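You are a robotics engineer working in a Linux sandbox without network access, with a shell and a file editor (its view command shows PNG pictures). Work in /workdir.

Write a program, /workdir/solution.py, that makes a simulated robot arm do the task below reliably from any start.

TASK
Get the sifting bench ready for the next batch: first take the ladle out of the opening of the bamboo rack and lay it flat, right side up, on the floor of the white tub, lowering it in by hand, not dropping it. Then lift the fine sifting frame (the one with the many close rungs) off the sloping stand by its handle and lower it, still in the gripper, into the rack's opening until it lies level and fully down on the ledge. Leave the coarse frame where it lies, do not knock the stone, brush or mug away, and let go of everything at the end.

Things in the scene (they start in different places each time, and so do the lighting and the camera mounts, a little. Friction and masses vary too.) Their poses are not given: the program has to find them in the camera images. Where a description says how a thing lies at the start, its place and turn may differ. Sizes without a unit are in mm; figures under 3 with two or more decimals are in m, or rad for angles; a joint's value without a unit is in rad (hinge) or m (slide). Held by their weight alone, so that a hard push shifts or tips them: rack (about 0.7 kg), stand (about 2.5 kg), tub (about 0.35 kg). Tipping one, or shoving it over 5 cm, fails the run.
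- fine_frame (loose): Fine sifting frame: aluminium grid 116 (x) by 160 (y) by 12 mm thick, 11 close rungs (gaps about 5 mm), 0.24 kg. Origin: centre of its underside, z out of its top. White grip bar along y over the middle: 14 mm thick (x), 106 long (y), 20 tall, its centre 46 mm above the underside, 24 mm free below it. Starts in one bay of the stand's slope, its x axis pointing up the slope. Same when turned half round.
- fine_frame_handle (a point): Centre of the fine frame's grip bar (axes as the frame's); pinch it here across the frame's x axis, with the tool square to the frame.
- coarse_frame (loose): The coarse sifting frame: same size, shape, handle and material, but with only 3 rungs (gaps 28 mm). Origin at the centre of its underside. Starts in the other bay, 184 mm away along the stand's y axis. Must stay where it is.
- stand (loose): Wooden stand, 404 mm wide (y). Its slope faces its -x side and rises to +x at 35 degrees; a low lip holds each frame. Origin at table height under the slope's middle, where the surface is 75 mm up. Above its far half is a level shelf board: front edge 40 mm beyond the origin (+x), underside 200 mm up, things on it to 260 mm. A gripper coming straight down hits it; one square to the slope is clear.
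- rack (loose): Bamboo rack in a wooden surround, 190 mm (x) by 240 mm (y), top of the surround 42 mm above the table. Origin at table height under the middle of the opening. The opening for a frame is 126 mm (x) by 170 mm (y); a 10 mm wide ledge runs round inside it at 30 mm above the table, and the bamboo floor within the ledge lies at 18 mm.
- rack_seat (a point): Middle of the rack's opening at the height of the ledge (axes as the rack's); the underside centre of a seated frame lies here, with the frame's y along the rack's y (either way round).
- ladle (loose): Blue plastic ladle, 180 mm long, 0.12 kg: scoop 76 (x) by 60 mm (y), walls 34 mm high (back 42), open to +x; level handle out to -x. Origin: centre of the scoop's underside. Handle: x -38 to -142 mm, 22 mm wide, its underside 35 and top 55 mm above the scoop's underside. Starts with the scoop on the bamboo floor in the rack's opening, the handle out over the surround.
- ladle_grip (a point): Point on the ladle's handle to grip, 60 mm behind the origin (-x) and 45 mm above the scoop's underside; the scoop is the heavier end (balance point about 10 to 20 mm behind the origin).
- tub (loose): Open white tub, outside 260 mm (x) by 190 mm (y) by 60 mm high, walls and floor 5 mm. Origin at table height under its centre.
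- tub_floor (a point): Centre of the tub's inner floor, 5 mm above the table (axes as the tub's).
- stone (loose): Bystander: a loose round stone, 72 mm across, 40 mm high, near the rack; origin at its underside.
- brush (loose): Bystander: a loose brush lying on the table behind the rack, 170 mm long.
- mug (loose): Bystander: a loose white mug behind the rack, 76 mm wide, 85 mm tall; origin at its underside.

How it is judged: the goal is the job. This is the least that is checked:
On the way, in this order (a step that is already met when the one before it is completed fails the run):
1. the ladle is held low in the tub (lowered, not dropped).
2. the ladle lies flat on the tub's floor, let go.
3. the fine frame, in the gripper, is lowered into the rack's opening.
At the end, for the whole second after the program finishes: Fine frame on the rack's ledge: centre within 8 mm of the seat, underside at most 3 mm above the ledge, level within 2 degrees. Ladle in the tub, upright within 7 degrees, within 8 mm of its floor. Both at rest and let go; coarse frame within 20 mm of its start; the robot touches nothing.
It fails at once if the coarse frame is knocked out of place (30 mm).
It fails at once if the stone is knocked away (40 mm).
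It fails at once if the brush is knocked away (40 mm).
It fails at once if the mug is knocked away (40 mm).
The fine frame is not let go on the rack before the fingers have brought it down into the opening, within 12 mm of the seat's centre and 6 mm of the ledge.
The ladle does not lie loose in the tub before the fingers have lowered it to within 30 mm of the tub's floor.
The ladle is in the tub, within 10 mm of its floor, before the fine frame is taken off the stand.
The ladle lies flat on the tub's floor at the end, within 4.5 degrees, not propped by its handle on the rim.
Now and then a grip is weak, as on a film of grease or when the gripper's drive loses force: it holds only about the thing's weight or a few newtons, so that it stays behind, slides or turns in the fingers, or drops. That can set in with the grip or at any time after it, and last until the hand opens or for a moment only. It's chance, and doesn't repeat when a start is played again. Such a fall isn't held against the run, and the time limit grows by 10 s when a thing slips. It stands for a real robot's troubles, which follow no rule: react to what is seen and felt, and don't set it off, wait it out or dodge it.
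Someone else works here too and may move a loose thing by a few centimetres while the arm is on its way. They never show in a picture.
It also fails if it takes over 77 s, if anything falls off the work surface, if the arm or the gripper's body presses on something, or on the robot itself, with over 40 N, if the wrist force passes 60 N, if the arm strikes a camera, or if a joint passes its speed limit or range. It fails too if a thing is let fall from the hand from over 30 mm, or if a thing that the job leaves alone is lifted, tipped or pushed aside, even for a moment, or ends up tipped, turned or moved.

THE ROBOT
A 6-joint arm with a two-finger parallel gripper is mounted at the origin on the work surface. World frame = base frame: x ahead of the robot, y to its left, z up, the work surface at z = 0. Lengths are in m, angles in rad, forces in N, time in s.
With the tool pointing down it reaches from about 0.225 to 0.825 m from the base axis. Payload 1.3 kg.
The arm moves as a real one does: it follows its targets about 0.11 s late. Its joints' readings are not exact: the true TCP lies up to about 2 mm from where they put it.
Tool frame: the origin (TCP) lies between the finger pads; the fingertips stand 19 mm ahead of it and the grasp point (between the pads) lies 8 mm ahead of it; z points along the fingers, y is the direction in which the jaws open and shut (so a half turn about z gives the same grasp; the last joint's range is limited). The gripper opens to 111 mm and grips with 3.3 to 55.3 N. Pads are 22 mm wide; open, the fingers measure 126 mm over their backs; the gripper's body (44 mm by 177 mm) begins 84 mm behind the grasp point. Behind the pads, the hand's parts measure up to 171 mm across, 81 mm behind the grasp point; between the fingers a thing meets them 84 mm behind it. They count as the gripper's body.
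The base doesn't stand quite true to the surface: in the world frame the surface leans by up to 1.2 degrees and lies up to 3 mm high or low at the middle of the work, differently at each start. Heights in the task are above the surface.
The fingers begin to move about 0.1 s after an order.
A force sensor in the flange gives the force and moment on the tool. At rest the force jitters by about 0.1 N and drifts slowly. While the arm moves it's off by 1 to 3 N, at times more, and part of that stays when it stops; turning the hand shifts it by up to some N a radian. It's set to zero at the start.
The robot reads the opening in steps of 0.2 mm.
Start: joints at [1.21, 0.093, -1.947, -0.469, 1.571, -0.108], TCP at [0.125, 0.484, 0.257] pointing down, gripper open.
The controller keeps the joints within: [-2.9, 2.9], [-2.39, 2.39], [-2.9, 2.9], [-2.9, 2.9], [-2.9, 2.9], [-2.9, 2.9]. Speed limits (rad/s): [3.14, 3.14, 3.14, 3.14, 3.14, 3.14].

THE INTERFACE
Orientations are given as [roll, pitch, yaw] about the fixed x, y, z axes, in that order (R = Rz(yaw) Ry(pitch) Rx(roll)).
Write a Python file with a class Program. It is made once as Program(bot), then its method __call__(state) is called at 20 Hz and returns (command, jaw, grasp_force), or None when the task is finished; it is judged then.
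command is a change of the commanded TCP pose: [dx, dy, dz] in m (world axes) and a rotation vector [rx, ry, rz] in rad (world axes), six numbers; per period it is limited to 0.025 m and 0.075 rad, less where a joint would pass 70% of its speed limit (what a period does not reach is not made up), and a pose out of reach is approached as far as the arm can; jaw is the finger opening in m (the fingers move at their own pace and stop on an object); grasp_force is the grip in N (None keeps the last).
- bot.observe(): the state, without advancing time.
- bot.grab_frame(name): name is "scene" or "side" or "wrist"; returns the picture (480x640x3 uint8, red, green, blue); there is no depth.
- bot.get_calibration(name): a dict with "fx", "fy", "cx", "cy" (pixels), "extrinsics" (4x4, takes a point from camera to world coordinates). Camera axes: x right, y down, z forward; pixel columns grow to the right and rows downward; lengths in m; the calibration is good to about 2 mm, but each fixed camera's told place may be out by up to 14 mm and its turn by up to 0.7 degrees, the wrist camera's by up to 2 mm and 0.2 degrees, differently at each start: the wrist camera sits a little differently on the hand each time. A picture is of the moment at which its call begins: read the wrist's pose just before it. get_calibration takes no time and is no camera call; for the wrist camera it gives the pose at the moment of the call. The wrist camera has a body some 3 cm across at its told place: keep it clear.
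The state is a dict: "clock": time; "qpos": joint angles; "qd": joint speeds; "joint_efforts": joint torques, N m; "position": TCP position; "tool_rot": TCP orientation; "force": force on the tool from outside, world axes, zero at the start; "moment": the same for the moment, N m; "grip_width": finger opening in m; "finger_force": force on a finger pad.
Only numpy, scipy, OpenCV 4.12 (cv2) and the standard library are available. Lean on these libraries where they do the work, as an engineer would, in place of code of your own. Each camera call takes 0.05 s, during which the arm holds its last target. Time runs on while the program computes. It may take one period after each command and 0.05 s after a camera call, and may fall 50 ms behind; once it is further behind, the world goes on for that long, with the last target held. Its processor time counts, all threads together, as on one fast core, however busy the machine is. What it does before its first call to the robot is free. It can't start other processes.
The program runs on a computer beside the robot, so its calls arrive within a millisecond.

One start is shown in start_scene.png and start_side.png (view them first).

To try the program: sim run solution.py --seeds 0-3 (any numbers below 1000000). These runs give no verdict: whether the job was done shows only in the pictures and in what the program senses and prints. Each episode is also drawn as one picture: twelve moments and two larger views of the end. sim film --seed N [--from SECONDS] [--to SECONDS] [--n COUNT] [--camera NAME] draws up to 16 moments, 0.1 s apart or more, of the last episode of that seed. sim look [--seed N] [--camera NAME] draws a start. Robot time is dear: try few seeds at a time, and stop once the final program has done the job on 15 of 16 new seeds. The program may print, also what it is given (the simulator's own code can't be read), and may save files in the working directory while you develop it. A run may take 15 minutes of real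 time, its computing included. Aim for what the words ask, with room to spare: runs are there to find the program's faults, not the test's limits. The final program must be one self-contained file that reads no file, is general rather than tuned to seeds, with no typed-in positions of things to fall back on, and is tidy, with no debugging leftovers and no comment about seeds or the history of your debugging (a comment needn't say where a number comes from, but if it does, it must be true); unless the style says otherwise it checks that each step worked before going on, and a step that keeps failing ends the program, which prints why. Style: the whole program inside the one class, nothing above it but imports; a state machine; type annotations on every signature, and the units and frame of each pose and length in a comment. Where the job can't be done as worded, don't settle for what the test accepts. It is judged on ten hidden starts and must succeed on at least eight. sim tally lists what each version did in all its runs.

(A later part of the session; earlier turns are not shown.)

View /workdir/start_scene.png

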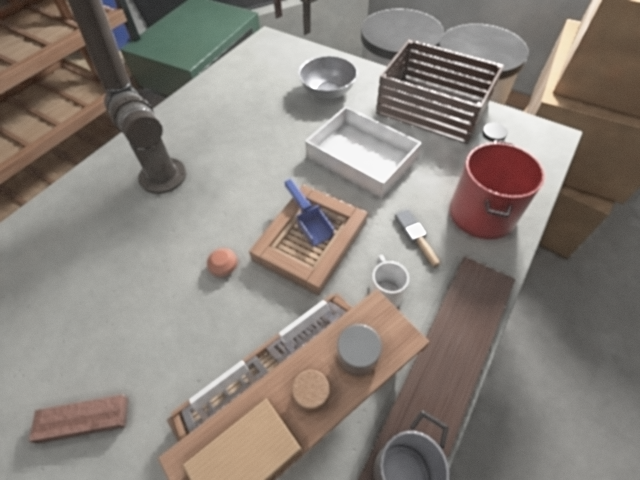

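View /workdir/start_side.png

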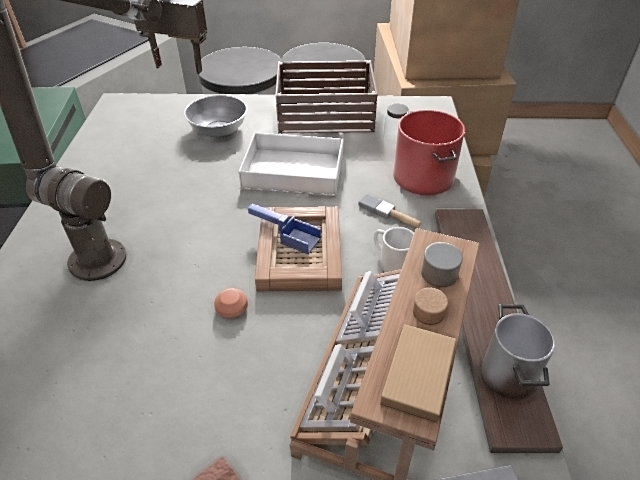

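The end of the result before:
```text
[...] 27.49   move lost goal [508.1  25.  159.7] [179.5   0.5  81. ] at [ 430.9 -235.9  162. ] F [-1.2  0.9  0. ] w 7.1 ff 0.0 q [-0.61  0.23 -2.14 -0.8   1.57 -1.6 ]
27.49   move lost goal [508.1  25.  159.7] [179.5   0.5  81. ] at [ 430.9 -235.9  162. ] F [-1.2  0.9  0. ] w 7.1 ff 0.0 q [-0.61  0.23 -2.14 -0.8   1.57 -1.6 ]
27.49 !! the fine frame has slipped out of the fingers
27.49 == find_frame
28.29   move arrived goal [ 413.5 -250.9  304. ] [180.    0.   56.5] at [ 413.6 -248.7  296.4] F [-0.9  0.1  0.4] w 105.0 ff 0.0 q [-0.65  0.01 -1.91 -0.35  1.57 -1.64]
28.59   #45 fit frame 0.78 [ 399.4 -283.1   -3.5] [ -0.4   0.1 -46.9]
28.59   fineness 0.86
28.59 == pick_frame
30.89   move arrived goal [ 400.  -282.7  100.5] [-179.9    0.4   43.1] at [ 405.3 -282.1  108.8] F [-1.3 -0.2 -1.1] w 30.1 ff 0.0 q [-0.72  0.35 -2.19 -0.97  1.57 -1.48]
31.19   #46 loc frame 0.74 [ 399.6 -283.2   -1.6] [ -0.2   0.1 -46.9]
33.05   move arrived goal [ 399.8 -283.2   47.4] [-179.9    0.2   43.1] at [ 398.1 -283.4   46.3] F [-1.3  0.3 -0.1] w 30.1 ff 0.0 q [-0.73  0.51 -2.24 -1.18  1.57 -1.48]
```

```bash
cd /workdir; sed -n 1,62p solution.py; echo ...; sed -n 165,520p solution.py
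```

```bash
cd /workdir; sed -n 520,790p solution.py; echo ...; sed -n 955,1035p solution.py
```

```text
import itertools
from collections import Counter
from typing import Any, Generator, Optional, Sequence

import cv2
import numpy as np
from scipy.spatial.transform import Rotation


class Program:
    """Moves the ladle from the rack into the tub, then the fine frame from the stand onto the rack's ledge.

    A state machine: each state is a generator that yields one arm command per period and returns the
    name of the next state. Things are found by fitting box models to the edges in the pictures: roughly
    with the fixed cameras, exactly with the wrist camera, and anew before every grasp and every set-down.

    Lengths are in m, angles in rad, forces in N and times in s unless a comment says otherwise.
    A pose is a 4x4 matrix from a thing's own frame to the world frame, unless another frame is named.
    """

    Steps = Generator[np.ndarray, None, Any]

    PERIOD = 0.05
    MAX_FAILURES = 4  # of the same kind, before the program gives up
    MAX_REPLANS = 12  # of one move, because the load has shifted or the goal has moved
    GRIP, GENTLE_GRIP = 45.0, 5.0  # N; the gentle one lets a handle pivot between the pads
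    WIDE, EMPTY = 0.111, 0.008  # m, finger openings: for looking past them, with nothing between them
    FAST, CARRY, SLOW, CREEP = 0.42, 0.30, 0.12, 0.035  # m/s, peak speeds
    TOUCH, BUMP = 4.5, 22.0  # N against the motion: an expected contact, a collision
    GRASP_POINT = np.array([0.0, 0.0, 0.008])  # m, tool frame
    STANDOFF = 0.055  # m along the tool's z axis, from the last look to the grasp
    REACH = (0.22, 0.83)  # m from the base axis
    SHELF_GAP, STAND_FOOT = 0.09, 0.135  # m in front of the stand's origin: the hand, a level frame is clear of it
    SLOPE = np.radians(35.0)  # of the stand
    TUB_FLOOR, TUB_RIM, LEDGE, RACK_TOP = 0.005, 0.060, 0.030, 0.042  # m above the thing's origin
    LADLE_MIDDLE = np.array([-0.052, 0.0, 0.0])  # m, ladle frame: halfway along its length
    LADLE_NOSE = np.array([0.038, 0.0, 0.0])  # m, ladle frame: the scoop's front edge
    MAX_TWIST = 2.5  # rad, of the hand from pointing away from the base; keeps the last joint in range
    CARRY_HEIGHT = 0.085  # m, of the carried frame above the ledge
    FALLEN_HEIGHT = 0.025  # m, world frame: between a thing lying on the table and one lying on the rack
    MAX_LEAN = 0.5  # rad, of the hand in the tub
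    # How far a fit may stray from its first guess, along (m) and about (rad) the thing's own x, y, z axes.
    RESTING = (0.03, 0.03, 0.005, 0.015, 0.015, 0.3)
    SLID = (0.03, 0.03, 0.0005, 0.002, 0.002, 0.3)
    FREE = (0.03, 0.03, 0.03, 0.2, 0.2, 0.3)
    FOUND, SURE, CERTAIN = 0.3, 0.45, 0.55  # fit scores: enough close by, after a wide search, to search no further

    class Shape:
        """A thing modelled as a union of boxes, with sample points on its sharp edges (m, its own frame)."""

        def __init__(self, boxes: list, steps: Sequence, colour: str, on: np.ndarray, off: Sequence = (),
                     lookalikes: Sequence = (), plain: Sequence = (), bright_top: bool = False) -> None:
            """boxes: (pose, low corner, high corner); steps: point spacing on edges along a box's x, y, z;
            on, off: points that have and lack the colour; lookalikes: changes of pose that mix edges up;
            plain: pairs of points on one metal face, so that neither an edge nor wood may show between them.
            """
            self.colour = colour
            self.rough = self  # the model used for the coarse search
            self.lookalikes = [hop for pose in lookalikes for hop in (pose, np.linalg.inv(pose))]
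            self.plain = np.reshape(plain, (-1, 2, 3))
            self.spots = np.vstack([on, np.reshape(off, (-1, 3))])
            self.spot_signs = np.append(np.ones(len(on)), -np.ones(len(off)))
...
            """Half-size maps of the nearness of an edge, one for each of 12 directions of its normal."""
            if ("edges", blue) not in self.cache:
                gx, gy = self.gradients(blue)
                xx, xy, yy = (cv2.resize(a * b, None, fx=0.5, fy=0.5, interpolation=cv2.INTER_AREA).sum(2)
                              for a, b in ((gx, gx), (gx, gy), (gy, gy)))
                energy = np.hypot(xx - yy, 2 * xy) + 1e-6
                hidden = self.clear[::2, ::2] == 0
                strength = energy / (energy + 25) * ~hidden
                maps = []
                for angle in np.arange(12) * np.pi / 6:
                    agreement = ((xx - yy) * float(np.cos(angle)) + 2 * xy * float(np.sin(angle))) / energy
                    match = strength * np.maximum(agreement - 0.6, 0) / 0.4
                    near = cv2.GaussianBlur(cv2.dilate(match, np.ones((3, 3), np.uint8)), (0, 0), 1.4)
                    near = np.sqrt(near) - 0.6 * np.sqrt(np.abs(cv2.blur(near, (25, 25))))
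                    near[hidden] = 0.12
                    near[[0, -1]] = near[:, [0, -1]] = 0.08
                    maps.append(near)
                self.cache["edges", blue] = np.array(maps)
            return self.cache["edges", blue]

    class Item:
        """A thing to be carried, and what is known about it."""

        def __init__(self, name: str, shape: "Program.Shape", grasp: np.ndarray, width: float) -> None:
            self.name, self.shape = name, shape
            self.grasp = grasp  # the tool's pose for a grasp, in the thing's frame
            self.width = width  # m, of its handle
            self.pose = np.eye(4)  # where it was last seen lying, or is expected to lie
            self.fallen = False  # whether it has slipped, so that it may lie tilted or against something
            self.missing = False  # whether its place is only roughly known
            self.held = np.eye(4)  # its pose in the tool frame while it is held

        def opening(self) -> float:
            """The finger opening (m) for getting round the handle; tighter when it may lie against something."""
            return self.width + (0.016 if self.fallen else 0.032)

    def __init__(self, bot: Any) -> None:
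        cv2.setNumThreads(1)
        self.build_models()
        self.bot = bot
        self.state: dict = bot.observe()
        self.target = self.tool()  # the commanded tool pose
        self.jaw, self.grip = self.WIDE, self.GRIP
        self.tub = self.rack = self.stand = self.coarse_frame = np.eye(4)  # poses, set when they are seen
        self.failures: Counter = Counter()  # how often each trouble has come up
        self.steps = self.run()

    def __call__(self, state: dict) -> Optional[tuple]:
        self.state = state
        command = next(self.steps, None)
        return None if command is None else (command, self.jaw, self.grip)

    # ------------------------------------------------------------------ state machine

    def run(self) -> Steps:
        """Run the states until the job is done or one of them keeps failing."""
        states = {state.__name__: state for state in (
            self.survey, self.find_ladle, self.pick_ladle, self.carry_ladle, self.lower_ladle, self.check_ladle,
            self.find_rack, self.choose_frame, self.find_frame, self.pick_frame, self.carry_frame, self.seat_frame,
            self.check_frame)}
        name = "survey"
        while name in states:
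            name = yield from states[name]()
        if name == "done":
            print(f"Done after {self.state['clock']:.1f} s.")

    def retry(self, name: str, trouble: str) -> str:
        """Report a step that did not work; returns the name of the state that deals with it, or "failed"."""
        self.failures[trouble] += 1
        if self.failures[trouble] >= self.MAX_FAILURES:
            print(f"Giving up: {trouble} ({self.MAX_FAILURES} times).")
            return "failed"
        print(f"{self.state['clock']:.1f} s: {trouble}; going on with {name}.")
        return name

    def survey(self) -> Steps:
        """Find the tub, the stand and the ladle roughly, with the fixed cameras."""
        yield np.zeros(6)
        views = [self.look("scene"), self.look("side")]
        tub_score, self.tub = self.best([self.scan(self.tub_shape, view, np.pi / 2) for view in views])
        stand_score, self.stand = self.best([self.scan(self.stand_shape, view, np.pi / 3) for view in views])
        spot = self.blue_spot(views)
        if min(tub_score, stand_score) < self.FOUND or spot is None:
            return self.retry("survey", "the fixed cameras don't show the tub, the stand and the ladle")
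        self.ladle.pose = self.pose(spot, yaw=self.heading(spot))
        self.rack = self.pose(spot * (1, 1, 0), yaw=self.heading(spot))
        return "find_ladle"

    def find_ladle(self) -> Steps:
        """Look down at the ladle and work out how it lies."""
        ladle = self.ladle
        place = ladle.pose[:3, 3] * (1, 1, 0) + (0, 0, 0.04)
        view = yield from self.inspect(self.pose(place, np.pi, 0, self.heading(place)), 0.19)
        spot = self.blue_spot([view])
        if spot is None:
            spot = self.blue_spot([self.look("scene"), self.look("side")])
        if spot is None:
            return self.retry("find_ladle", "the ladle is not to be seen")
        if np.linalg.norm(spot - place) > 0.07:
            ladle.pose = self.pose(spot)
            return self.retry("find_ladle", "the ladle is not where it was expected")
        tilts = [(0.0, 0.0)]
        if ladle.fallen:
            tilts += [(0, -0.35), (0, 0.35), (0, 0.7), (-0.4, 0), (0.4, 0), (-np.pi / 2, 0), (np.pi / 2, 0), (np.pi, 0.1)]
        turns = [self.pose((0, 0, 0), roll, pitch, yaw)[:3, :3]
                 for roll, pitch in tilts for yaw in np.radians(np.arange(0, 360, 8))]
        candidates = self.search(ladle.shape, view, turns, self.grid(spot, 0.05, 0.006), (-0.03, 0, 0.025))
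        slack = self.FREE if ladle.fallen else self.RESTING
        score, pose = self.best_fit(ladle.shape, view, candidates, slack, 30 if ladle.fallen else 6)
        if score < self.FOUND:
            ladle.fallen = True
            return self.retry("find_ladle", "the ladle's shape can't be made out")
        ladle.pose = pose
        if pose[2, 2] < 0.6:
            return self.retry("find_ladle", "the ladle has tipped over and can't be grasped upright")
        return "pick_ladle"

    def pick_ladle(self) -> Steps:
        """Grasp the ladle by its handle and lift it clear of the tub's rim."""
        trouble = yield from self.grasp(self.ladle)
        if not trouble:
            rise = self.ladle_over_tub()[2, 3] - self.target[2, 3]
            trouble = yield from self.lift(self.ladle, np.array([0, 0, max(rise, 0.03)]))
        return self.retry("find_ladle", trouble) if trouble else "carry_ladle"

    def ladle_pitch(self) -> float:
        """How far nose-down the ladle will meet the tub's floor: the hand leans to level it, but only so far."""
        held = self.ladle.held
        pitch = np.arctan2(held[2, 0], -held[2, 2])
        return float(pitch - np.clip(pitch, -self.MAX_LEAN, self.MAX_LEAN))

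    def ladle_in_tub(self, pitch: float) -> np.ndarray:
        """The ladle's pose along the middle of the tub's floor, tipped forward by pitch about its front edge."""
        setback = (0.012 * np.sin(self.ladle_pitch()), 0, 0)  # m, room for the scoop's walls while it is tipped
        poses = [self.tub @ self.pose((0, 0, self.TUB_FLOOR), yaw=yaw) @ self.pose(-self.LADLE_MIDDLE - setback)
                 for yaw in (0, np.pi)]
        flat = poses[self.easiest([pose @ self.ladle.grasp @ self.pose(yaw=self.hand_yaw(self.ladle)) for pose in poses])]
        return flat @ self.pose(self.LADLE_NOSE, pitch=pitch) @ self.pose(-self.LADLE_NOSE)

    def ladle_landing(self) -> np.ndarray:
        """The tool's pose when the held ladle meets the tub's floor."""
        return self.ladle_in_tub(self.ladle_pitch()) @ np.linalg.inv(self.ladle.held)

    def ladle_over_tub(self) -> np.ndarray:
        """The tool's pose above the landing, at a height at which the ladle clears the rim even if it swings down."""
        swing = np.linalg.norm(self.apply(self.ladle.held, self.LADLE_NOSE))
        pose = self.ladle_landing()
        pose[2, 3] = self.tub[2, 3] + self.TUB_RIM + swing + 0.015
        return pose

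    def carry_ladle(self) -> Steps:
        """Bring the ladle over the tub, looking at both, until it hangs over the tub's middle."""
        ladle = self.ladle
        for _ in range(self.MAX_REPLANS):
            yield from self.rise_to(self.ladle_over_tub()[2, 3])
            if (yield from self.move(self.ladle_over_tub(), self.CARRY, holding=ladle, watch=True)) == "slipped":
                continue
            view = yield from self.look_at_load(ladle)
            if view is None:
                return self.retry("find_ladle", self.lose(ladle))
            score, tub = self.locate(self.tub_shape, view, self.tub, 0.08, 0.35, self.RESTING)
            if score < self.FOUND:
                return self.retry("carry_ladle", "the tub can't be made out")
            self.tub = tub
            if np.linalg.norm(self.difference(view.tool, self.ladle_landing())[:2]) < 0.02:
                return "lower_ladle"
        return self.retry("carry_ladle", "the ladle can't be brought over the middle of the tub")

    def lower_ladle(self) -> Steps:
        """Lower the ladle until it rests on the tub's floor, and let go."""
        ladle = self.ladle
        for height, speed in ((0.075, self.SLOW), (0.012, self.SLOW), (-0.008, self.CREEP)):  # m above the landing
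            for _ in range(self.MAX_REPLANS):
                goal = self.raised(self.ladle_landing(), height)
                outcome = yield from self.move(goal, speed, self.TOUCH, ladle, watch=height > 0)
                if outcome != "slipped":
                    break
            if outcome != "arrived":
                break
        if outcome == "lost":
            return self.retry("find_ladle", self.lose(ladle))
        self.measure_hold(ladle, self.look())
        lowest = self.apply(np.linalg.inv(self.tub) @ self.tool() @ ladle.held, ladle.shape.corners)[..., 2].min()
        if lowest > self.TUB_FLOOR + 0.012:
            return self.retry("carry_ladle", "the ladle did not get down to the tub's floor")
        yield from self.lay_flat()
        ladle.pose = self.ladle_in_tub(0.0)
        yield from self.release(ladle)
        return "check_ladle"

    def lay_flat(self) -> Steps:
        """Lower the handle of a ladle that stands on its front edge, letting it pivot between the pads."""
        pose = self.tool() @ self.ladle.held
        pitch = np.arctan2(-pose[2, 0], pose[2, 2])
        if pitch > 0.12:
            self.grip = self.GENTLE_GRIP
            yield from self.wait(0.15)
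            nose = pose @ self.pose(self.LADLE_NOSE)
            pivot = self.apply(np.linalg.inv(nose) @ self.tool(), self.GRASP_POINT)  # m from the nose, ladle axes
            arc = [self.apply(nose @ self.pose(pitch=-angle), pivot) for angle in np.arange(0, pitch, 0.03)]
            for step in np.diff(arc, axis=0):
                yield self.command(self.advance(self.target, np.append(step, np.zeros(3))))
            yield from self.wait(0.2)

    def check_ladle(self) -> Steps:
        """See that the ladle lies flat on the tub's floor."""
        ladle = self.ladle
        view = yield from self.inspect(self.grasp_pose(ladle), 0.13)
        score, ladle.pose = self.locate(ladle.shape, view, ladle.pose, 0.05, 0.4, self.RESTING)
        tilted_score, _ = self.track(ladle.shape, view, ladle.pose, self.FREE)
        view.hide(self.apply(ladle.pose, ladle.shape.corners))
        tub_score, tub = self.locate(self.tub_shape, view, self.tub, 0.06, 0.3, self.RESTING)
        if tub_score > self.FOUND:
            self.tub = tub
        in_tub = np.linalg.inv(self.tub) @ ladle.pose
        inside = (np.abs(self.apply(in_tub, ladle.shape.corners)[..., :2]) < (0.125, 0.092)).all()
        flat = score > max(self.FOUND, tilted_score - 0.1) and in_tub[2, 2] > np.cos(0.07)
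        if not (inside and flat):
            ladle.fallen = True
            return self.retry("find_ladle", "the ladle does not lie flat on the tub's floor")
        return "find_rack"

    def find_rack(self) -> Steps:
        """Look down at the empty rack."""
        place = self.rack[:3, 3] + (0, 0, self.RACK_TOP)
        view = yield from self.inspect(self.pose(place, np.pi, 0, self.heading(place) + np.pi / 4), 0.22)
        score, rack = self.locate(self.rack_shape, view, self.rack, 0.10, np.pi / 2, self.RESTING)
        if score < self.FOUND:
            return self.retry("find_rack", "the rack can't be made out")
        self.rack = rack
        return "choose_frame"

    def choose_frame(self) -> Steps:
        """Look square at the stand's slope and tell the fine frame from the coarse one."""
        side = np.sign(self.stand[:3, 1] @ (self.rack[:3, 3] - self.stand[:3, 3]))
        # The camera goes on the rack's side of the hand, so that it is away from the shelf at the rack.
        square = self.stand @ self.slope @ self.pose((0, 0, 0.046), np.pi, 0, side * np.pi / 2)
        view = yield from self.inspect(square, 0.19, 0.01)
        score, stand = self.locate(self.stand_shape, view, self.stand, 0.06, 0.15, self.RESTING)
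        if score < self.FOUND:
            return self.retry("choose_frame", "the stand can't be made out")
        self.stand = stand
        bays = [stand @ bay for bay in self.bays]
        fineness = [self.fineness(view, bay) for bay in bays]
        if min(fineness) > 0.6 * max(fineness):
            return self.retry("choose_frame", "the two frames can't be told apart")
        self.coarse_frame, self.frame.pose = (bays[k] for k in np.argsort(fineness))
        return "pick_frame"

    def find_frame(self) -> Steps:
        """Look for the fine frame where it was last seen or, if it is missing, all round the place below."""
        frame = self.frame
        if frame.missing:
            x, y, _ = self.off_stand(frame.pose, self.STAND_FOOT + 0.03)[:3, 3]
            frame.pose = self.pose((x, y, self.FALLEN_HEIGHT), yaw=self.heading(frame.pose[:3, 0]))
        view = yield from self.inspect(self.grasp_pose(frame), 0.23 if frame.missing else 0.13)
        view.hide(self.apply(self.coarse_frame, frame.shape.corners))
        if frame.missing:
            tilts = [(0, 0)] + [(size * np.cos(way), size * np.sin(way))
                                for size in (0.3, 0.6) for way in np.arange(8) * np.pi / 4]
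            turns = [(frame.pose @ self.pose((0, 0, 0), roll, pitch, yaw))[:3, :3]
                     for roll, pitch in tilts for yaw in np.radians(np.arange(-90, 90, 7.5))]
            candidates = self.search(frame.shape, view, turns, self.grid(frame.pose[:3, 3], 0.15, 0.007))
            score, pose = self.best_fit(frame.shape, view, candidates, self.FREE, 30)
        else:
            score, pose = self.locate(frame.shape, view, frame.pose, 0.05, 0.3, self.FREE)
        frame.missing = score < self.SURE or self.fineness(view, pose) < 0.55
        if frame.missing:
            frame.fallen = True
            return self.retry("find_frame", "the fine frame is not to be seen with its handle up")
        frame.pose = pose
        return "pick_frame"

    def pick_frame(self) -> Steps:
        """Grasp the fine frame by its handle and draw it away square to how it lay."""
        trouble = yield from self.grasp(self.frame)
        if not trouble:
            distance = 0.09 if self.frame.fallen else 0.03  # m, to clear whatever it fell among, or the stand's lip
            trouble = yield from self.lift(self.frame, -distance * self.target[:3, 2])
        return self.retry("find_frame", trouble) if trouble else "carry_frame"

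    def seated_tool(self) -> np.ndarray:
        """The tool's pose when the held frame lies on the rack's ledge."""
        poses = [self.rack @ self.pose((0, 0, self.LEDGE), yaw=yaw) @ np.linalg.inv(self.frame.held)
                 for yaw in (0, np.pi)]
        return poses[self.easiest(poses)]

    def carry_frame(self) -> Steps:
        """Level the frame in front of the stand, bring it over the rack, and look at both."""
        frame, above = self.frame, self.raised(self.seated_tool(), self.CARRY_HEIGHT)
        if np.linalg.norm(self.difference(self.target, above)[:2]) > 0.1:
            level = self.pose(np.append(self.target[:2, 3], above[2, 3]), np.pi, 0, self.attitude(self.target)[2])
            yield from self.move(self.off_stand(level, self.STAND_FOOT), self.CARRY, holding=frame)
            yield from self.move(self.off_stand(above, self.STAND_FOOT, np.inf), self.CARRY, holding=frame)
        else:
            yield from self.rise_to(above[2, 3])
        for _ in range(self.MAX_FAILURES):
            yield from self.move(self.raised(self.seated_tool(), self.CARRY_HEIGHT), self.CARRY, holding=frame)
            view = yield from self.look_at_load(frame)
            if view is None:
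                return self.retry("find_frame", self.lose(frame))
            score, rack = self.locate(self.rack_shape, view, self.rack, 0.07, 0.35, self.SLID)
            if score < self.FOUND:
                return self.retry("carry_frame", "the rack can't be made out past the frame")
            self.rack = rack
            if np.linalg.norm(self.difference(view.tool, self.seated_tool())[:2]) < 0.015:
                return "seat_frame"
        return self.retry("carry_frame", "the frame can't be brought over the rack's opening")

    def seat_frame(self) -> Steps:
        """Line the frame up just above the opening, lower it onto the ledge, and let go."""
        frame = self.frame
        for _ in range(4):
            hover = self.raised(self.seated_tool(), self.RACK_TOP - self.LEDGE + 0.012)
            outcome = yield from self.move(hover, self.SLOW, 2 * self.TOUCH, frame)
            view = yield from self.look_at_load(frame)
            if view is None:
                return self.retry("find_frame", self.lose(frame))
            score, rack = self.locate(self.rack_shape, view, self.rack, 0.06, 0.3, self.SLID)
            if outcome != "arrived" or score < self.FOUND:
                return self.retry("carry_frame", "the rack's opening is not clear to see or to reach")
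            self.rack = rack
            error = self.difference(view.tool, self.seated_tool())
            if np.linalg.norm(error[:2]) < 0.003 and np.linalg.norm(error[3:]) < 0.025:
                break
        yield from self.move(self.raised(self.seated_tool(), 0.016), self.SLOW, self.TOUCH, frame)
        yield from self.move(self.raised(self.seated_tool(), -0.007), self.CREEP, self.TOUCH + 1, frame)
        view = yield from self.look_at_load(frame, free=False)
        if view is None:
            return self.retry("find_frame", self.lose(frame))
        score, rack = self.locate(self.rack_shape, view, self.rack, 0.06, 0.3, self.SLID)
        if score > self.FOUND:
            self.rack = rack
        frame.pose = view.tool @ frame.held
        if not self.seated():
            return self.retry("carry_frame", "the frame did not go down onto the ledge")
        yield from self.release(frame)
        return "check_frame"

    def seated(self) -> bool:
        """Whether the frame, as last seen, lies in the opening and down on the ledge."""
        in_rack = np.linalg.inv(self.rack) @ self.frame.pose
        corners = self.apply(in_rack, list(itertools.product((-0.058, 0.058), (-0.080, 0.080), [0.0])))  # m, underside
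        return bool(np.abs(in_rack[:2, 3]).max() < 0.0065 and in_rack[2, 3] < self.LEDGE + 0.007
                    and corners[:, 2].max() < self.RACK_TOP - 0.001)

    def check_frame(self) -> Steps:
        """Draw the hand back and see that the frame has stayed on the ledge."""
        frame = self.frame
        view = yield from self.inspect(self.grasp_pose(frame), 0.09, 0.0)
        score, frame.pose = self.locate(frame.shape, view, frame.pose, 0.05, 0.2, self.FREE)
        view.hide(self.apply(frame.pose, frame.shape.corners))
        rack_score, rack = self.locate(self.rack_shape, view, self.rack, 0.05, 0.2, self.SLID)
        if rack_score > self.FOUND:
            self.rack = rack
        if score < self.FOUND or not self.seated():
```

```text
        if score < self.FOUND or not self.seated():
            return self.retry("find_frame", "the frame does not lie on the ledge")
        return "done"

    # ------------------------------------------------------------------ grasping and holding

    def grasp_pose(self, item: Item) -> np.ndarray:
        """The tool's pose for grasping the item: square to it, unless the hand must lean away from the shelf."""
        poses = [item.pose @ item.grasp @ self.pose(yaw=yaw) for yaw in (0, np.pi)]
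        sees_scoop = item is self.ladle and abs(self.twist(poses[0])) < self.MAX_TWIST
        pose = poses[0 if sees_scoop else self.easiest(poses)]
        for _ in range(10):
            x, y, z = self.apply(np.linalg.inv(self.stand) @ pose, self.hand_outline).T  # m, stand frame
            if not ((x > 0.02) & (np.abs(y) < 0.22) & (z > 0.185) & (z < 0.275)).any():
                break
            pose = self.advance(pose, np.append(np.zeros(3), -0.05 * self.stand[:3, 1]))
        return pose

    @staticmethod
    def hand_yaw(item: Item) -> float:
        """Whether the hand holds the item as in item.grasp (0) or turned half round (pi)."""
        return 0.0 if (item.held @ item.grasp)[1, 1] > 0 else np.pi

    def grasp(self, item: Item) -> Steps:
        """Approach the handle, looking again on the way, and close on it. Returns what went wrong, if anything."""
        self.jaw, self.grip = item.opening(), self.GRIP
        slack = self.FREE if item.fallen or item is self.frame else self.RESTING
        back = self.pose((0, 0, -self.STANDOFF))
        for _ in range(4):
            yield from self.move(self.grasp_pose(item) @ back, self.CARRY)
            yield from self.settle()
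            view = self.look()
            score, pose = self.locate(item.shape, view, item.pose, 0.05, 0.3, slack)
            if score < self.FOUND:
                return f"the {item.name} can't be made out from close by"
            item.pose = pose
            error = self.difference(view.tool, self.grasp_pose(item) @ back)
            if np.linalg.norm(error[:3]) < 0.012 and np.linalg.norm(error[3:]) < 0.12:
                break
        else:
            return f"the {item.name} doesn't stay where it was seen"
        outcome = yield from self.move(self.grasp_pose(item), self.SLOW * (0.5 if item.fallen else 0.8), self.TOUCH + 2)
        yield from self.settle(free=False, least=0.15)
        view = self.look()
        score, pose = self.track(item.shape, view, item.pose, slack)
        x, y, z = self.apply(np.linalg.inv(view.tool), (pose @ item.grasp)[:3, 3])  # m, tool frame
        if outcome != "arrived" or score < self.FOUND or max(abs(x), abs(y), abs(z)) > 0.009:
            yield from self.move(self.target @ back, self.SLOW)
            return f"the fingers did not get round the {item.name}'s handle"
        item.pose = pose
        # The pads centre the handle and square it up; along them it stays where it was seen.
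        item.held = np.linalg.inv(view.tool) @ pose
        item.held = self.pose((x, 0, z), yaw=self.hand_yaw(item)) @ np.linalg.inv(item.grasp)
        self.jaw = 0.0
        yield from self.wait_for_fingers()
        if abs(self.state["grip_width"] - item.width) > 0.005 or self.grip_is_weak():
            yield from self.release(item)
            return f"the fingers did not close firmly on the {item.name}'s handle"
        self.measure_hold(item, self.look())
        return ""

    def grip_is_weak(self) -> bool:
        return self.state["finger_force"] < 0.3 * self.grip

    def lift(self, item: Item, shift: np.ndarray) -> Steps:
        """Lift by shift (m, world frame), watching the item; if it slips, put it back. Returns what went wrong."""
        start, first = self.target, item.held
        for share, speed in ((0.018 / np.linalg.norm(shift), self.SLOW / 2), (1.0, self.CARRY / 2)):
            for _ in range(self.MAX_REPLANS):
                outcome = yield from self.move(self.pose(share * shift) @ start, speed, holding=item, watch=True)
                troubled = outcome == "contact" or self.has_shifted(first, item.held) or self.grip_is_weak()
                if outcome != "lost" and troubled and np.linalg.norm(self.difference(first, item.held)[3:]) < 0.6:
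                    outcome = yield from self.move(start, self.SLOW, self.TOUCH + 2, item)
                    if outcome != "lost":
                        yield from self.release(item)
                        item.fallen |= item is self.ladle
                        return f"the {item.name} did not come away firmly held and was put back"
                if outcome == "lost":
                    return self.lose(item)
                if outcome == "arrived":
                    break
        return ""

    def release(self, item: Item) -> Steps:
        """Open the fingers and draw them off the handle."""
        self.jaw, self.grip = item.opening(), self.GRIP
        yield from self.wait_for_fingers()
        yield from self.move(self.target @ self.pose((0, 0, -0.045)), self.CARRY)

    def lose(self, item: Item) -> str:
        """Note where an item that has left the fingers is to be looked for. Returns the trouble."""
        last = self.tool() @ item.held
        item.missing = bool(np.linalg.norm(self.difference(item.pose, last)[:3]) > 0.06)
        item.fallen |= item.missing or item is self.ladle
        if item.missing:
            item.pose = self.pose(np.append(last[:2, 3], self.FALLEN_HEIGHT), yaw=self.heading(last[:3, 0]))
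        return f"the {item.name} has slipped out of the fingers"

    def hold_slack(self, item: Item) -> tuple:
        """Fit slack for a held item: it can slide and turn in the plane of the pads only."""
        if item is self.ladle:
            return 0.02, 0.002, 0.02, 0.015, 0.3, 0.02
        return 0.002, 0.02, 0.02, 0.3, 0.03, 0.03

    def has_shifted(self, before: np.ndarray, after: np.ndarray) -> bool:
        """Whether two poses of a held item (tool frame) differ by more than the give of the pads."""
        slide = self.apply(after @ np.linalg.inv(before), self.GRASP_POINT) - self.GRASP_POINT
        return bool(np.linalg.norm(slide) > 0.006 or np.linalg.norm(self.difference(before, after)[3:]) > 0.17)

    def hold_has_changed(self, item: Item) -> bool:
        """A quick look at whether the item still sits in the fingers as it did; if not, a thorough one."""
        view, before = self.look(), item.held
        score, pose = self.refine(item.shape, view, view.tool @ before, self.hold_slack(item))
        if score < self.SURE or self.has_shifted(before, np.linalg.inv(view.tool) @ pose):
            self.measure_hold(item, view)
            if not self.has_shifted(before, item.held):
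                item.held = before
        return item.held is not before

    def measure_hold(self, item: Item, view: View) -> None:
        """Find how the item sits in the fingers, however far it has slid or turned."""
        expected, slack = view.tool @ item.held, self.hold_slack(item)
        fits = [self.track(item.shape, view, expected, slack)]
        if fits[0][0] < self.CERTAIN or self.has_shifted(item.held, np.linalg.inv(view.tool) @ fits[0][1]):
            pivot = self.apply(np.linalg.inv(item.held), self.GRASP_POINT)  # m, the item's frame
            limit = 1.9 if item is self.ladle else 0.6
            turns = [(view.tool @ self.pose(pitch=angle) @ item.held)[:3, :3] for angle in np.arange(-limit, limit, 0.06)]
            places = self.grid(self.apply(view.tool, self.GRASP_POINT), 0.04, 0.003, view.tool[:3, [0, 2]])
            fits.append(self.best_fit(item.shape, view, self.search(item.shape, view, turns, places, pivot), slack, 6))
        score, pose = fits[int(np.argmax([self.merit(item.shape, view, fit) for fit in fits]))]
        if score > 0.8 * self.FOUND:
            item.held = np.linalg.inv(view.tool) @ pose

    def look_at_load(self, item: Item, free: bool = True) -> Steps:
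        """Stop and measure the hold. Returns the view with the item masked, or None if the hand is empty."""
        if self.state["grip_width"] > self.EMPTY:
            yield from self.settle(free)
        if self.state["grip_width"] <= self.EMPTY:
            return None
        view = self.look()
        self.measure_hold(item, view)
        view.hide(self.apply(view.tool @ item.held, item.shape.corners))
        return view

    # ------------------------------------------------------------------ motion

    def tool(self) -> np.ndarray:
        """The tool's measured pose."""
        return self.pose(self.state["position"], *self.state["tool_rot"])

    def command(self, target: np.ndarray) -> np.ndarray:
        """The command that takes the commanded pose to target."""
        change, self.target = self.difference(self.target, target), target
        return change

    def wait(self, seconds: float) -> Steps:
        for _ in range(round(seconds / self.PERIOD)):
            yield np.zeros(6)

    def wait_for_fingers(self) -> Steps:
        """Wait until the fingers have reached their opening or have stopped on something."""
        yield from self.wait(0.2)
        for _ in range(30):
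            width = self.state["grip_width"]
            yield from self.wait(0.1)
            if abs(self.state["grip_width"] - width) < 0.0005:
                return

    def settle(self, free: bool = True, least: float = 0.3) -> Steps:
        """Wait for the arm to come to rest; if it touches nothing, take its pose as the commanded one."""
        yield from self.wait(least)
        for _ in range(6):
            if np.abs(self.state["qd"][:3]).max() < 0.025:
                break
            yield np.zeros(6)
        if free:
            self.target = self.tool()

    def move(self, goal: np.ndarray, speed: float, limit: float = BUMP, holding: Optional[Item] = None,
             watch: bool = False) -> Steps:
        """Move the tool smoothly and in a straight line to goal.

        Returns "arrived", "contact" (over limit N against the motion), "lost" (the held item is gone)
        or "slipped" (watch is set and the held item has shifted).
        """
        start, first, last = self.target, self.attitude(self.target), self.attitude(goal)
        shift = goal[:3, 3] - start[:3, 3]
        distance = float(np.linalg.norm(shift))
        duration = max(1.6 * distance / speed, 1.6 * np.linalg.norm(last - first) / 1.25, np.sqrt(distance / 0.25), 0.15)
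        count = int(np.ceil(duration / self.PERIOD))
        baseline = np.array(self.state["force"])
        lag = 3 if limit < self.BUMP else 0  # periods for which contact is still felt for after the last command
        for k in range(1, count + lag + 1):
            if holding and self.state["grip_width"] <= self.EMPTY:
                return "lost"
            if watch and k % 4 == 0 and self.hold_has_changed(holding):
                return "slipped"
            if (baseline - self.state["force"]) @ shift > limit * distance:
                overrun = (self.target[:3, 3] - self.state["position"]) @ shift / distance
                yield self.command(self.advance(self.target, np.append(
                    -np.clip(overrun, 0, 0.024) * shift / distance, np.zeros(3))))
                return "contact"
            share = (1 - np.cos(np.pi * min(k / count, 1))) / 2
            tilt_x, tilt_y, yaw = first + share * (last - first)
            upright = self.pose(start[:3, 3] + share * shift, np.pi, 0, yaw)
            yield self.command(self.advance(upright, np.array([0, 0, 0, tilt_x, tilt_y, 0])))
        return "arrived"

    def rise_to(self, height: float) -> Steps:
        """Go straight up if the tool is well below this height (m, world frame)."""
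        if self.target[2, 3] < height - 0.02:
            yield from self.move(self.raised(self.target, height - self.target[2, 3]), self.CARRY)

    def inspect(self, at: np.ndarray, distance: float, ahead: float = 0.025) -> Steps:
        """Take a wrist picture from distance (m) behind the tool pose at, which lies ahead (m) along the tool's x."""
        goal = self.off_stand(at @ self.pose((-ahead, 0, -distance)), self.SHELF_GAP)
        self.jaw = self.WIDE
        if np.linalg.norm(self.difference(self.target, goal)[:2]) > 0.15:
            yield from self.rise_to(min(goal[2, 3], 0.17))
        yield from self.move(goal, self.FAST)
        yield from self.settle()
        return self.look()

    def off_stand(self, pose: np.ndarray, gap: float, half_width: float = 0.25) -> np.ndarray:
        """The pose, drawn back to gap (m) in front of the stand's origin if it is within half_width (m) sideways."""
        x, y, _ = self.apply(np.linalg.inv(self.stand), pose[:3, 3])  # m, stand frame
        excess = max(x + gap, 0.0) if abs(y) < half_width else 0.0
        return self.pose(-excess * self.stand[:3, 0]) @ pose

    def attitude(self, tool: np.ndarray) -> np.ndarray:
        """A tool pose's tilt from pointing down (x, y of a rotation vector) and its yaw within the wrist's range."""
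        axis = np.cross((0, 0, 1), -tool[:3, 2])
        size = np.linalg.norm(axis)
        tilt = axis * np.arctan2(size, -tool[2, 2]) / max(size, 1e-12)
        x, y, _ = cv2.Rodrigues(-tilt)[0] @ tool[:3, 0]
        heading = self.heading(tool[:3, 3])
        return np.append(tilt[:2], heading + (np.arctan2(y, x) - heading + np.pi) % (2 * np.pi) - np.pi)

    def twist(self, tool: np.ndarray) -> float:
        """The yaw of a tool pose from pointing away from the base; roughly the last joint's angle."""
        return float(self.attitude(tool)[2] - self.heading(tool[:3, 3]))

    def easiest(self, tools: Sequence) -> int:
        """The index of the tool pose within the wrist's range that needs the least turning."""
        yaw = self.attitude(self.target)[2]
        return int(np.argmin([abs(self.attitude(tool)[2] - yaw) + 10 * (abs(self.twist(tool)) > self.MAX_TWIST) for tool in tools]))

    # ------------------------------------------------------------------ vision

    def look(self, camera: str = "wrist") -> View:
        """Take a picture; in the wrist camera's, the hand and the fingers are masked."""
        self.state = self.bot.observe()
        calibration = self.bot.get_calibration(camera)
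        view = self.View(self.bot.grab_frame(camera), calibration, self.tool())
        if camera == "wrist":
            view.clear[372:] = 0  # the rows that show the gripper's body
            half = self.state["grip_width"] / 2
            fingers = [list(itertools.product((-0.012, 0.012), (side * half, side * (half + 0.009)), (-0.07, 0.02)))
                       for side in (-1, 1)]  # m, tool frame
            view.hide(self.apply(view.tool, fingers))
        return view

    def blue_spot(self, views: Sequence) -> Optional[np.ndarray]:
        """The middle (m, world frame) of the largest blue patch within reach, in the first view that shows one."""
        for view in views:
            mask = cv2.morphologyEx((view.colour("blue") > 0.4).astype(np.uint8), cv2.MORPH_CLOSE, np.ones((7, 7)))
            _, _, stats, centroids = cv2.connectedComponentsWithStats(mask)
            for k in 1 + np.argsort(-stats[1:, cv2.CC_STAT_AREA]):
                spot = view.unproject(centroids[k], 0.04)
                area = stats[k, cv2.CC_STAT_AREA] * np.sum((spot - view.eye) ** 2) / view.focal.prod()  # m^2
                if area > 0.001 and self.REACH[0] < np.hypot(*spot[:2]) < self.REACH[1] and spot[0] > 0:
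...
        return fits[int(np.argmax([score for score, _ in fits]))]

    # ------------------------------------------------------------------ models and geometry

    def build_models(self) -> None:
        """Box models of the things, written in mm in each thing's own frame."""

        def box(x: Sequence, y: Sequence, z: Sequence, pose: np.ndarray = np.eye(4)) -> tuple:
            low, high = np.sort(np.array([x, y, z]) / 1000).T
            return pose, low, high

        def ring(outer: Sequence, inner: Sequence, z: Sequence, pose: np.ndarray = np.eye(4)) -> list:
            return [part for s in (-1, 1) for part in (
                box((s * inner[0], s * outer[0]), (-outer[1], outer[1]), z, pose),
                box((-inner[0], inner[0]), (s * inner[1], s * outer[1]), z, pose))]

        def bare_frame(pose: np.ndarray) -> list:
            posts = [box((-6, 6), (s * 43, s * 53), (12, 36), pose) for s in (-1, 1)]
            bar, spine = box((-7, 7), (-53, 53), (36, 56), pose), box((-6, 6), (-68.4, 68.4), (0, 12), pose)
            return ring((58, 80), (46, 68.4), (0, 12), pose) + posts + [bar, spine]

        def spots(xs: Sequence, ys: Sequence, z: float) -> np.ndarray:
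            return np.array(list(itertools.product(xs, ys, [z]))) / 1000

        def border(x: float, y: float, z: float) -> np.ndarray:
            return np.vstack([spots((-x, x), np.linspace(-0.8, 0.8, 5) * y, z),
                              spots(np.linspace(-0.8, 0.8, 5) * x, (-y, y), z)])

        scoop = [box((-38, 38), (-30, 30), (0, 3)), box((-38, -35), (-30, 30), (3, 42)),
                 box((-35, 38), (-30, -27), (3, 34)), box((-35, 38), (27, 30), (3, 34))]
        handle = [box((-54, -38), (-10.5, 10.5), (26, 54.5)), box((-141.5, -54), (-10, 10), (36, 54))]
        blue = np.vstack([spots((-20, 20), (-15, 15), 3), spots((-130, -100, -70), (0,), 45)])
        self.ladle = self.Item("ladle", self.Shape(scoop + handle, (0.005,) * 3, "blue", blue, lookalikes=[self.pose((0, 0.003, 0)), self.pose((0, 0, 0.008)), self.pose(pitch=0.1)]),
                               self.pose((-0.060, 0, 0.043), np.pi) @ self.pose(-self.GRASP_POINT), 0.022)

        spacing = 11.4  # of the fine frame's rungs
        rungs = [box((-46, 46), (k * spacing - 3.3, k * spacing + 3.3), (5.5, 6)) for k in range(-5, 6)]
        bar = spots((0,), (-40, -20, 0, 20, 40), 56)
        rails = [spots((x,), (s * 70.5, s * 77.5), 12) for x in (-52, -36, -20, 20, 36, 52) for s in (-1, 1)]
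        rails += [spots((x,), (s * y, s * (y + 10)), 12) for x in (-52, 52) for y in (41, 51, 61) for s in (-1, 1)]
        hops = [self.pose((0, k * spacing / 2000, 0)) for k in (1, 2, 4)]
        hops += [self.pose((0, 0, 0.004)), self.pose(roll=0.05)]
        grid = self.Shape(bare_frame(np.eye(4)) + rungs, (0.008,) * 3, "white", bar, plain=rails,
                          lookalikes=hops)
        grid.rough = self.Shape(bare_frame(np.eye(4)), (0.004, 0.008, 0.012), "white", bar)
        self.frame = self.Item("fine frame", grid,
                               self.pose((0, 0, 0.041), np.pi, 0, np.pi / 2) @ self.pose(-self.GRASP_POINT), 0.014)

        tub = ring((130, 95), (125, 90), (0, 60)) + [box((-125, 125), (-90, 90), (0, 5))]
        white = np.vstack([spots((-70, 0, 70), (-45, 45), 5), border(127.5, 92.5, 60)])
        self.tub_shape = self.Shape(tub, (0.010, 0.007, 0.010), "white", white, bright_top=True)

        rack = ring((95, 120), (63, 85), (0, 42)) + ring((63, 85), (53, 75), (0, 30)) + [box((-53, 53), (-75, 75), (0, 18))]
        self.rack_shape = self.Shape(rack, (0.006,) * 3, "wood", border(87, 112, 42), border(105, 130, 42))

        # Points (m, tool frame) on the gripper's body and the camera, as they sweep in from the standoff.
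        self.hand_outline = np.vstack([np.vstack([spots((-22, 22), (-89, 89), z), spots((88,), (-35, 0), z - 50)])
                                       for z in range(-76, -201, -20)])

        self.slope = self.pose((0, 0, 0.075), pitch=-self.SLOPE)  # the middle of the slope, stand frame
        self.bays = [self.slope @ self.pose((0, y, 0)) for y in (-0.092, 0.092)]  # the frames' poses, stand frame
        shelf = box((40, 158), (-206, 206), (200, 210))
        bed, lip = box((-70, 76), (-196, 196), (-10, 0), self.slope), box((-70, -58), (-196, 196), (0, 10), self.slope)
        self.stand_shape = self.Shape([shelf, bed, lip] + bare_frame(self.bays[0]) + bare_frame(self.bays[1]), (0.008, 0.012, 0.012),
                                      "wood", spots((55, 145), (-190, -110, -30, 50, 190), 210))

    @staticmethod
    def pose(position: Sequence = (0, 0, 0), roll: float = 0.0, pitch: float = 0.0, yaw: float = 0.0) -> np.ndarray:
        """A pose from a position (m) and angles (rad) about the fixed x, y, z axes."""
        result = np.eye(4)
        result[:3, :3] = Rotation.from_euler("xyz", [roll, pitch, yaw]).as_matrix()
        result[:3, 3] = position
        return result

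    @staticmethod
    def apply(pose: np.ndarray, points: Sequence) -> np.ndarray:
        """Points (m) taken from the pose's own frame to its parent frame."""
        return np.asarray(points) @ pose[:3, :3].T + pose[:3, 3]

    @staticmethod
    def difference(start: np.ndarray, end: np.ndarray) -> np.ndarray:
```

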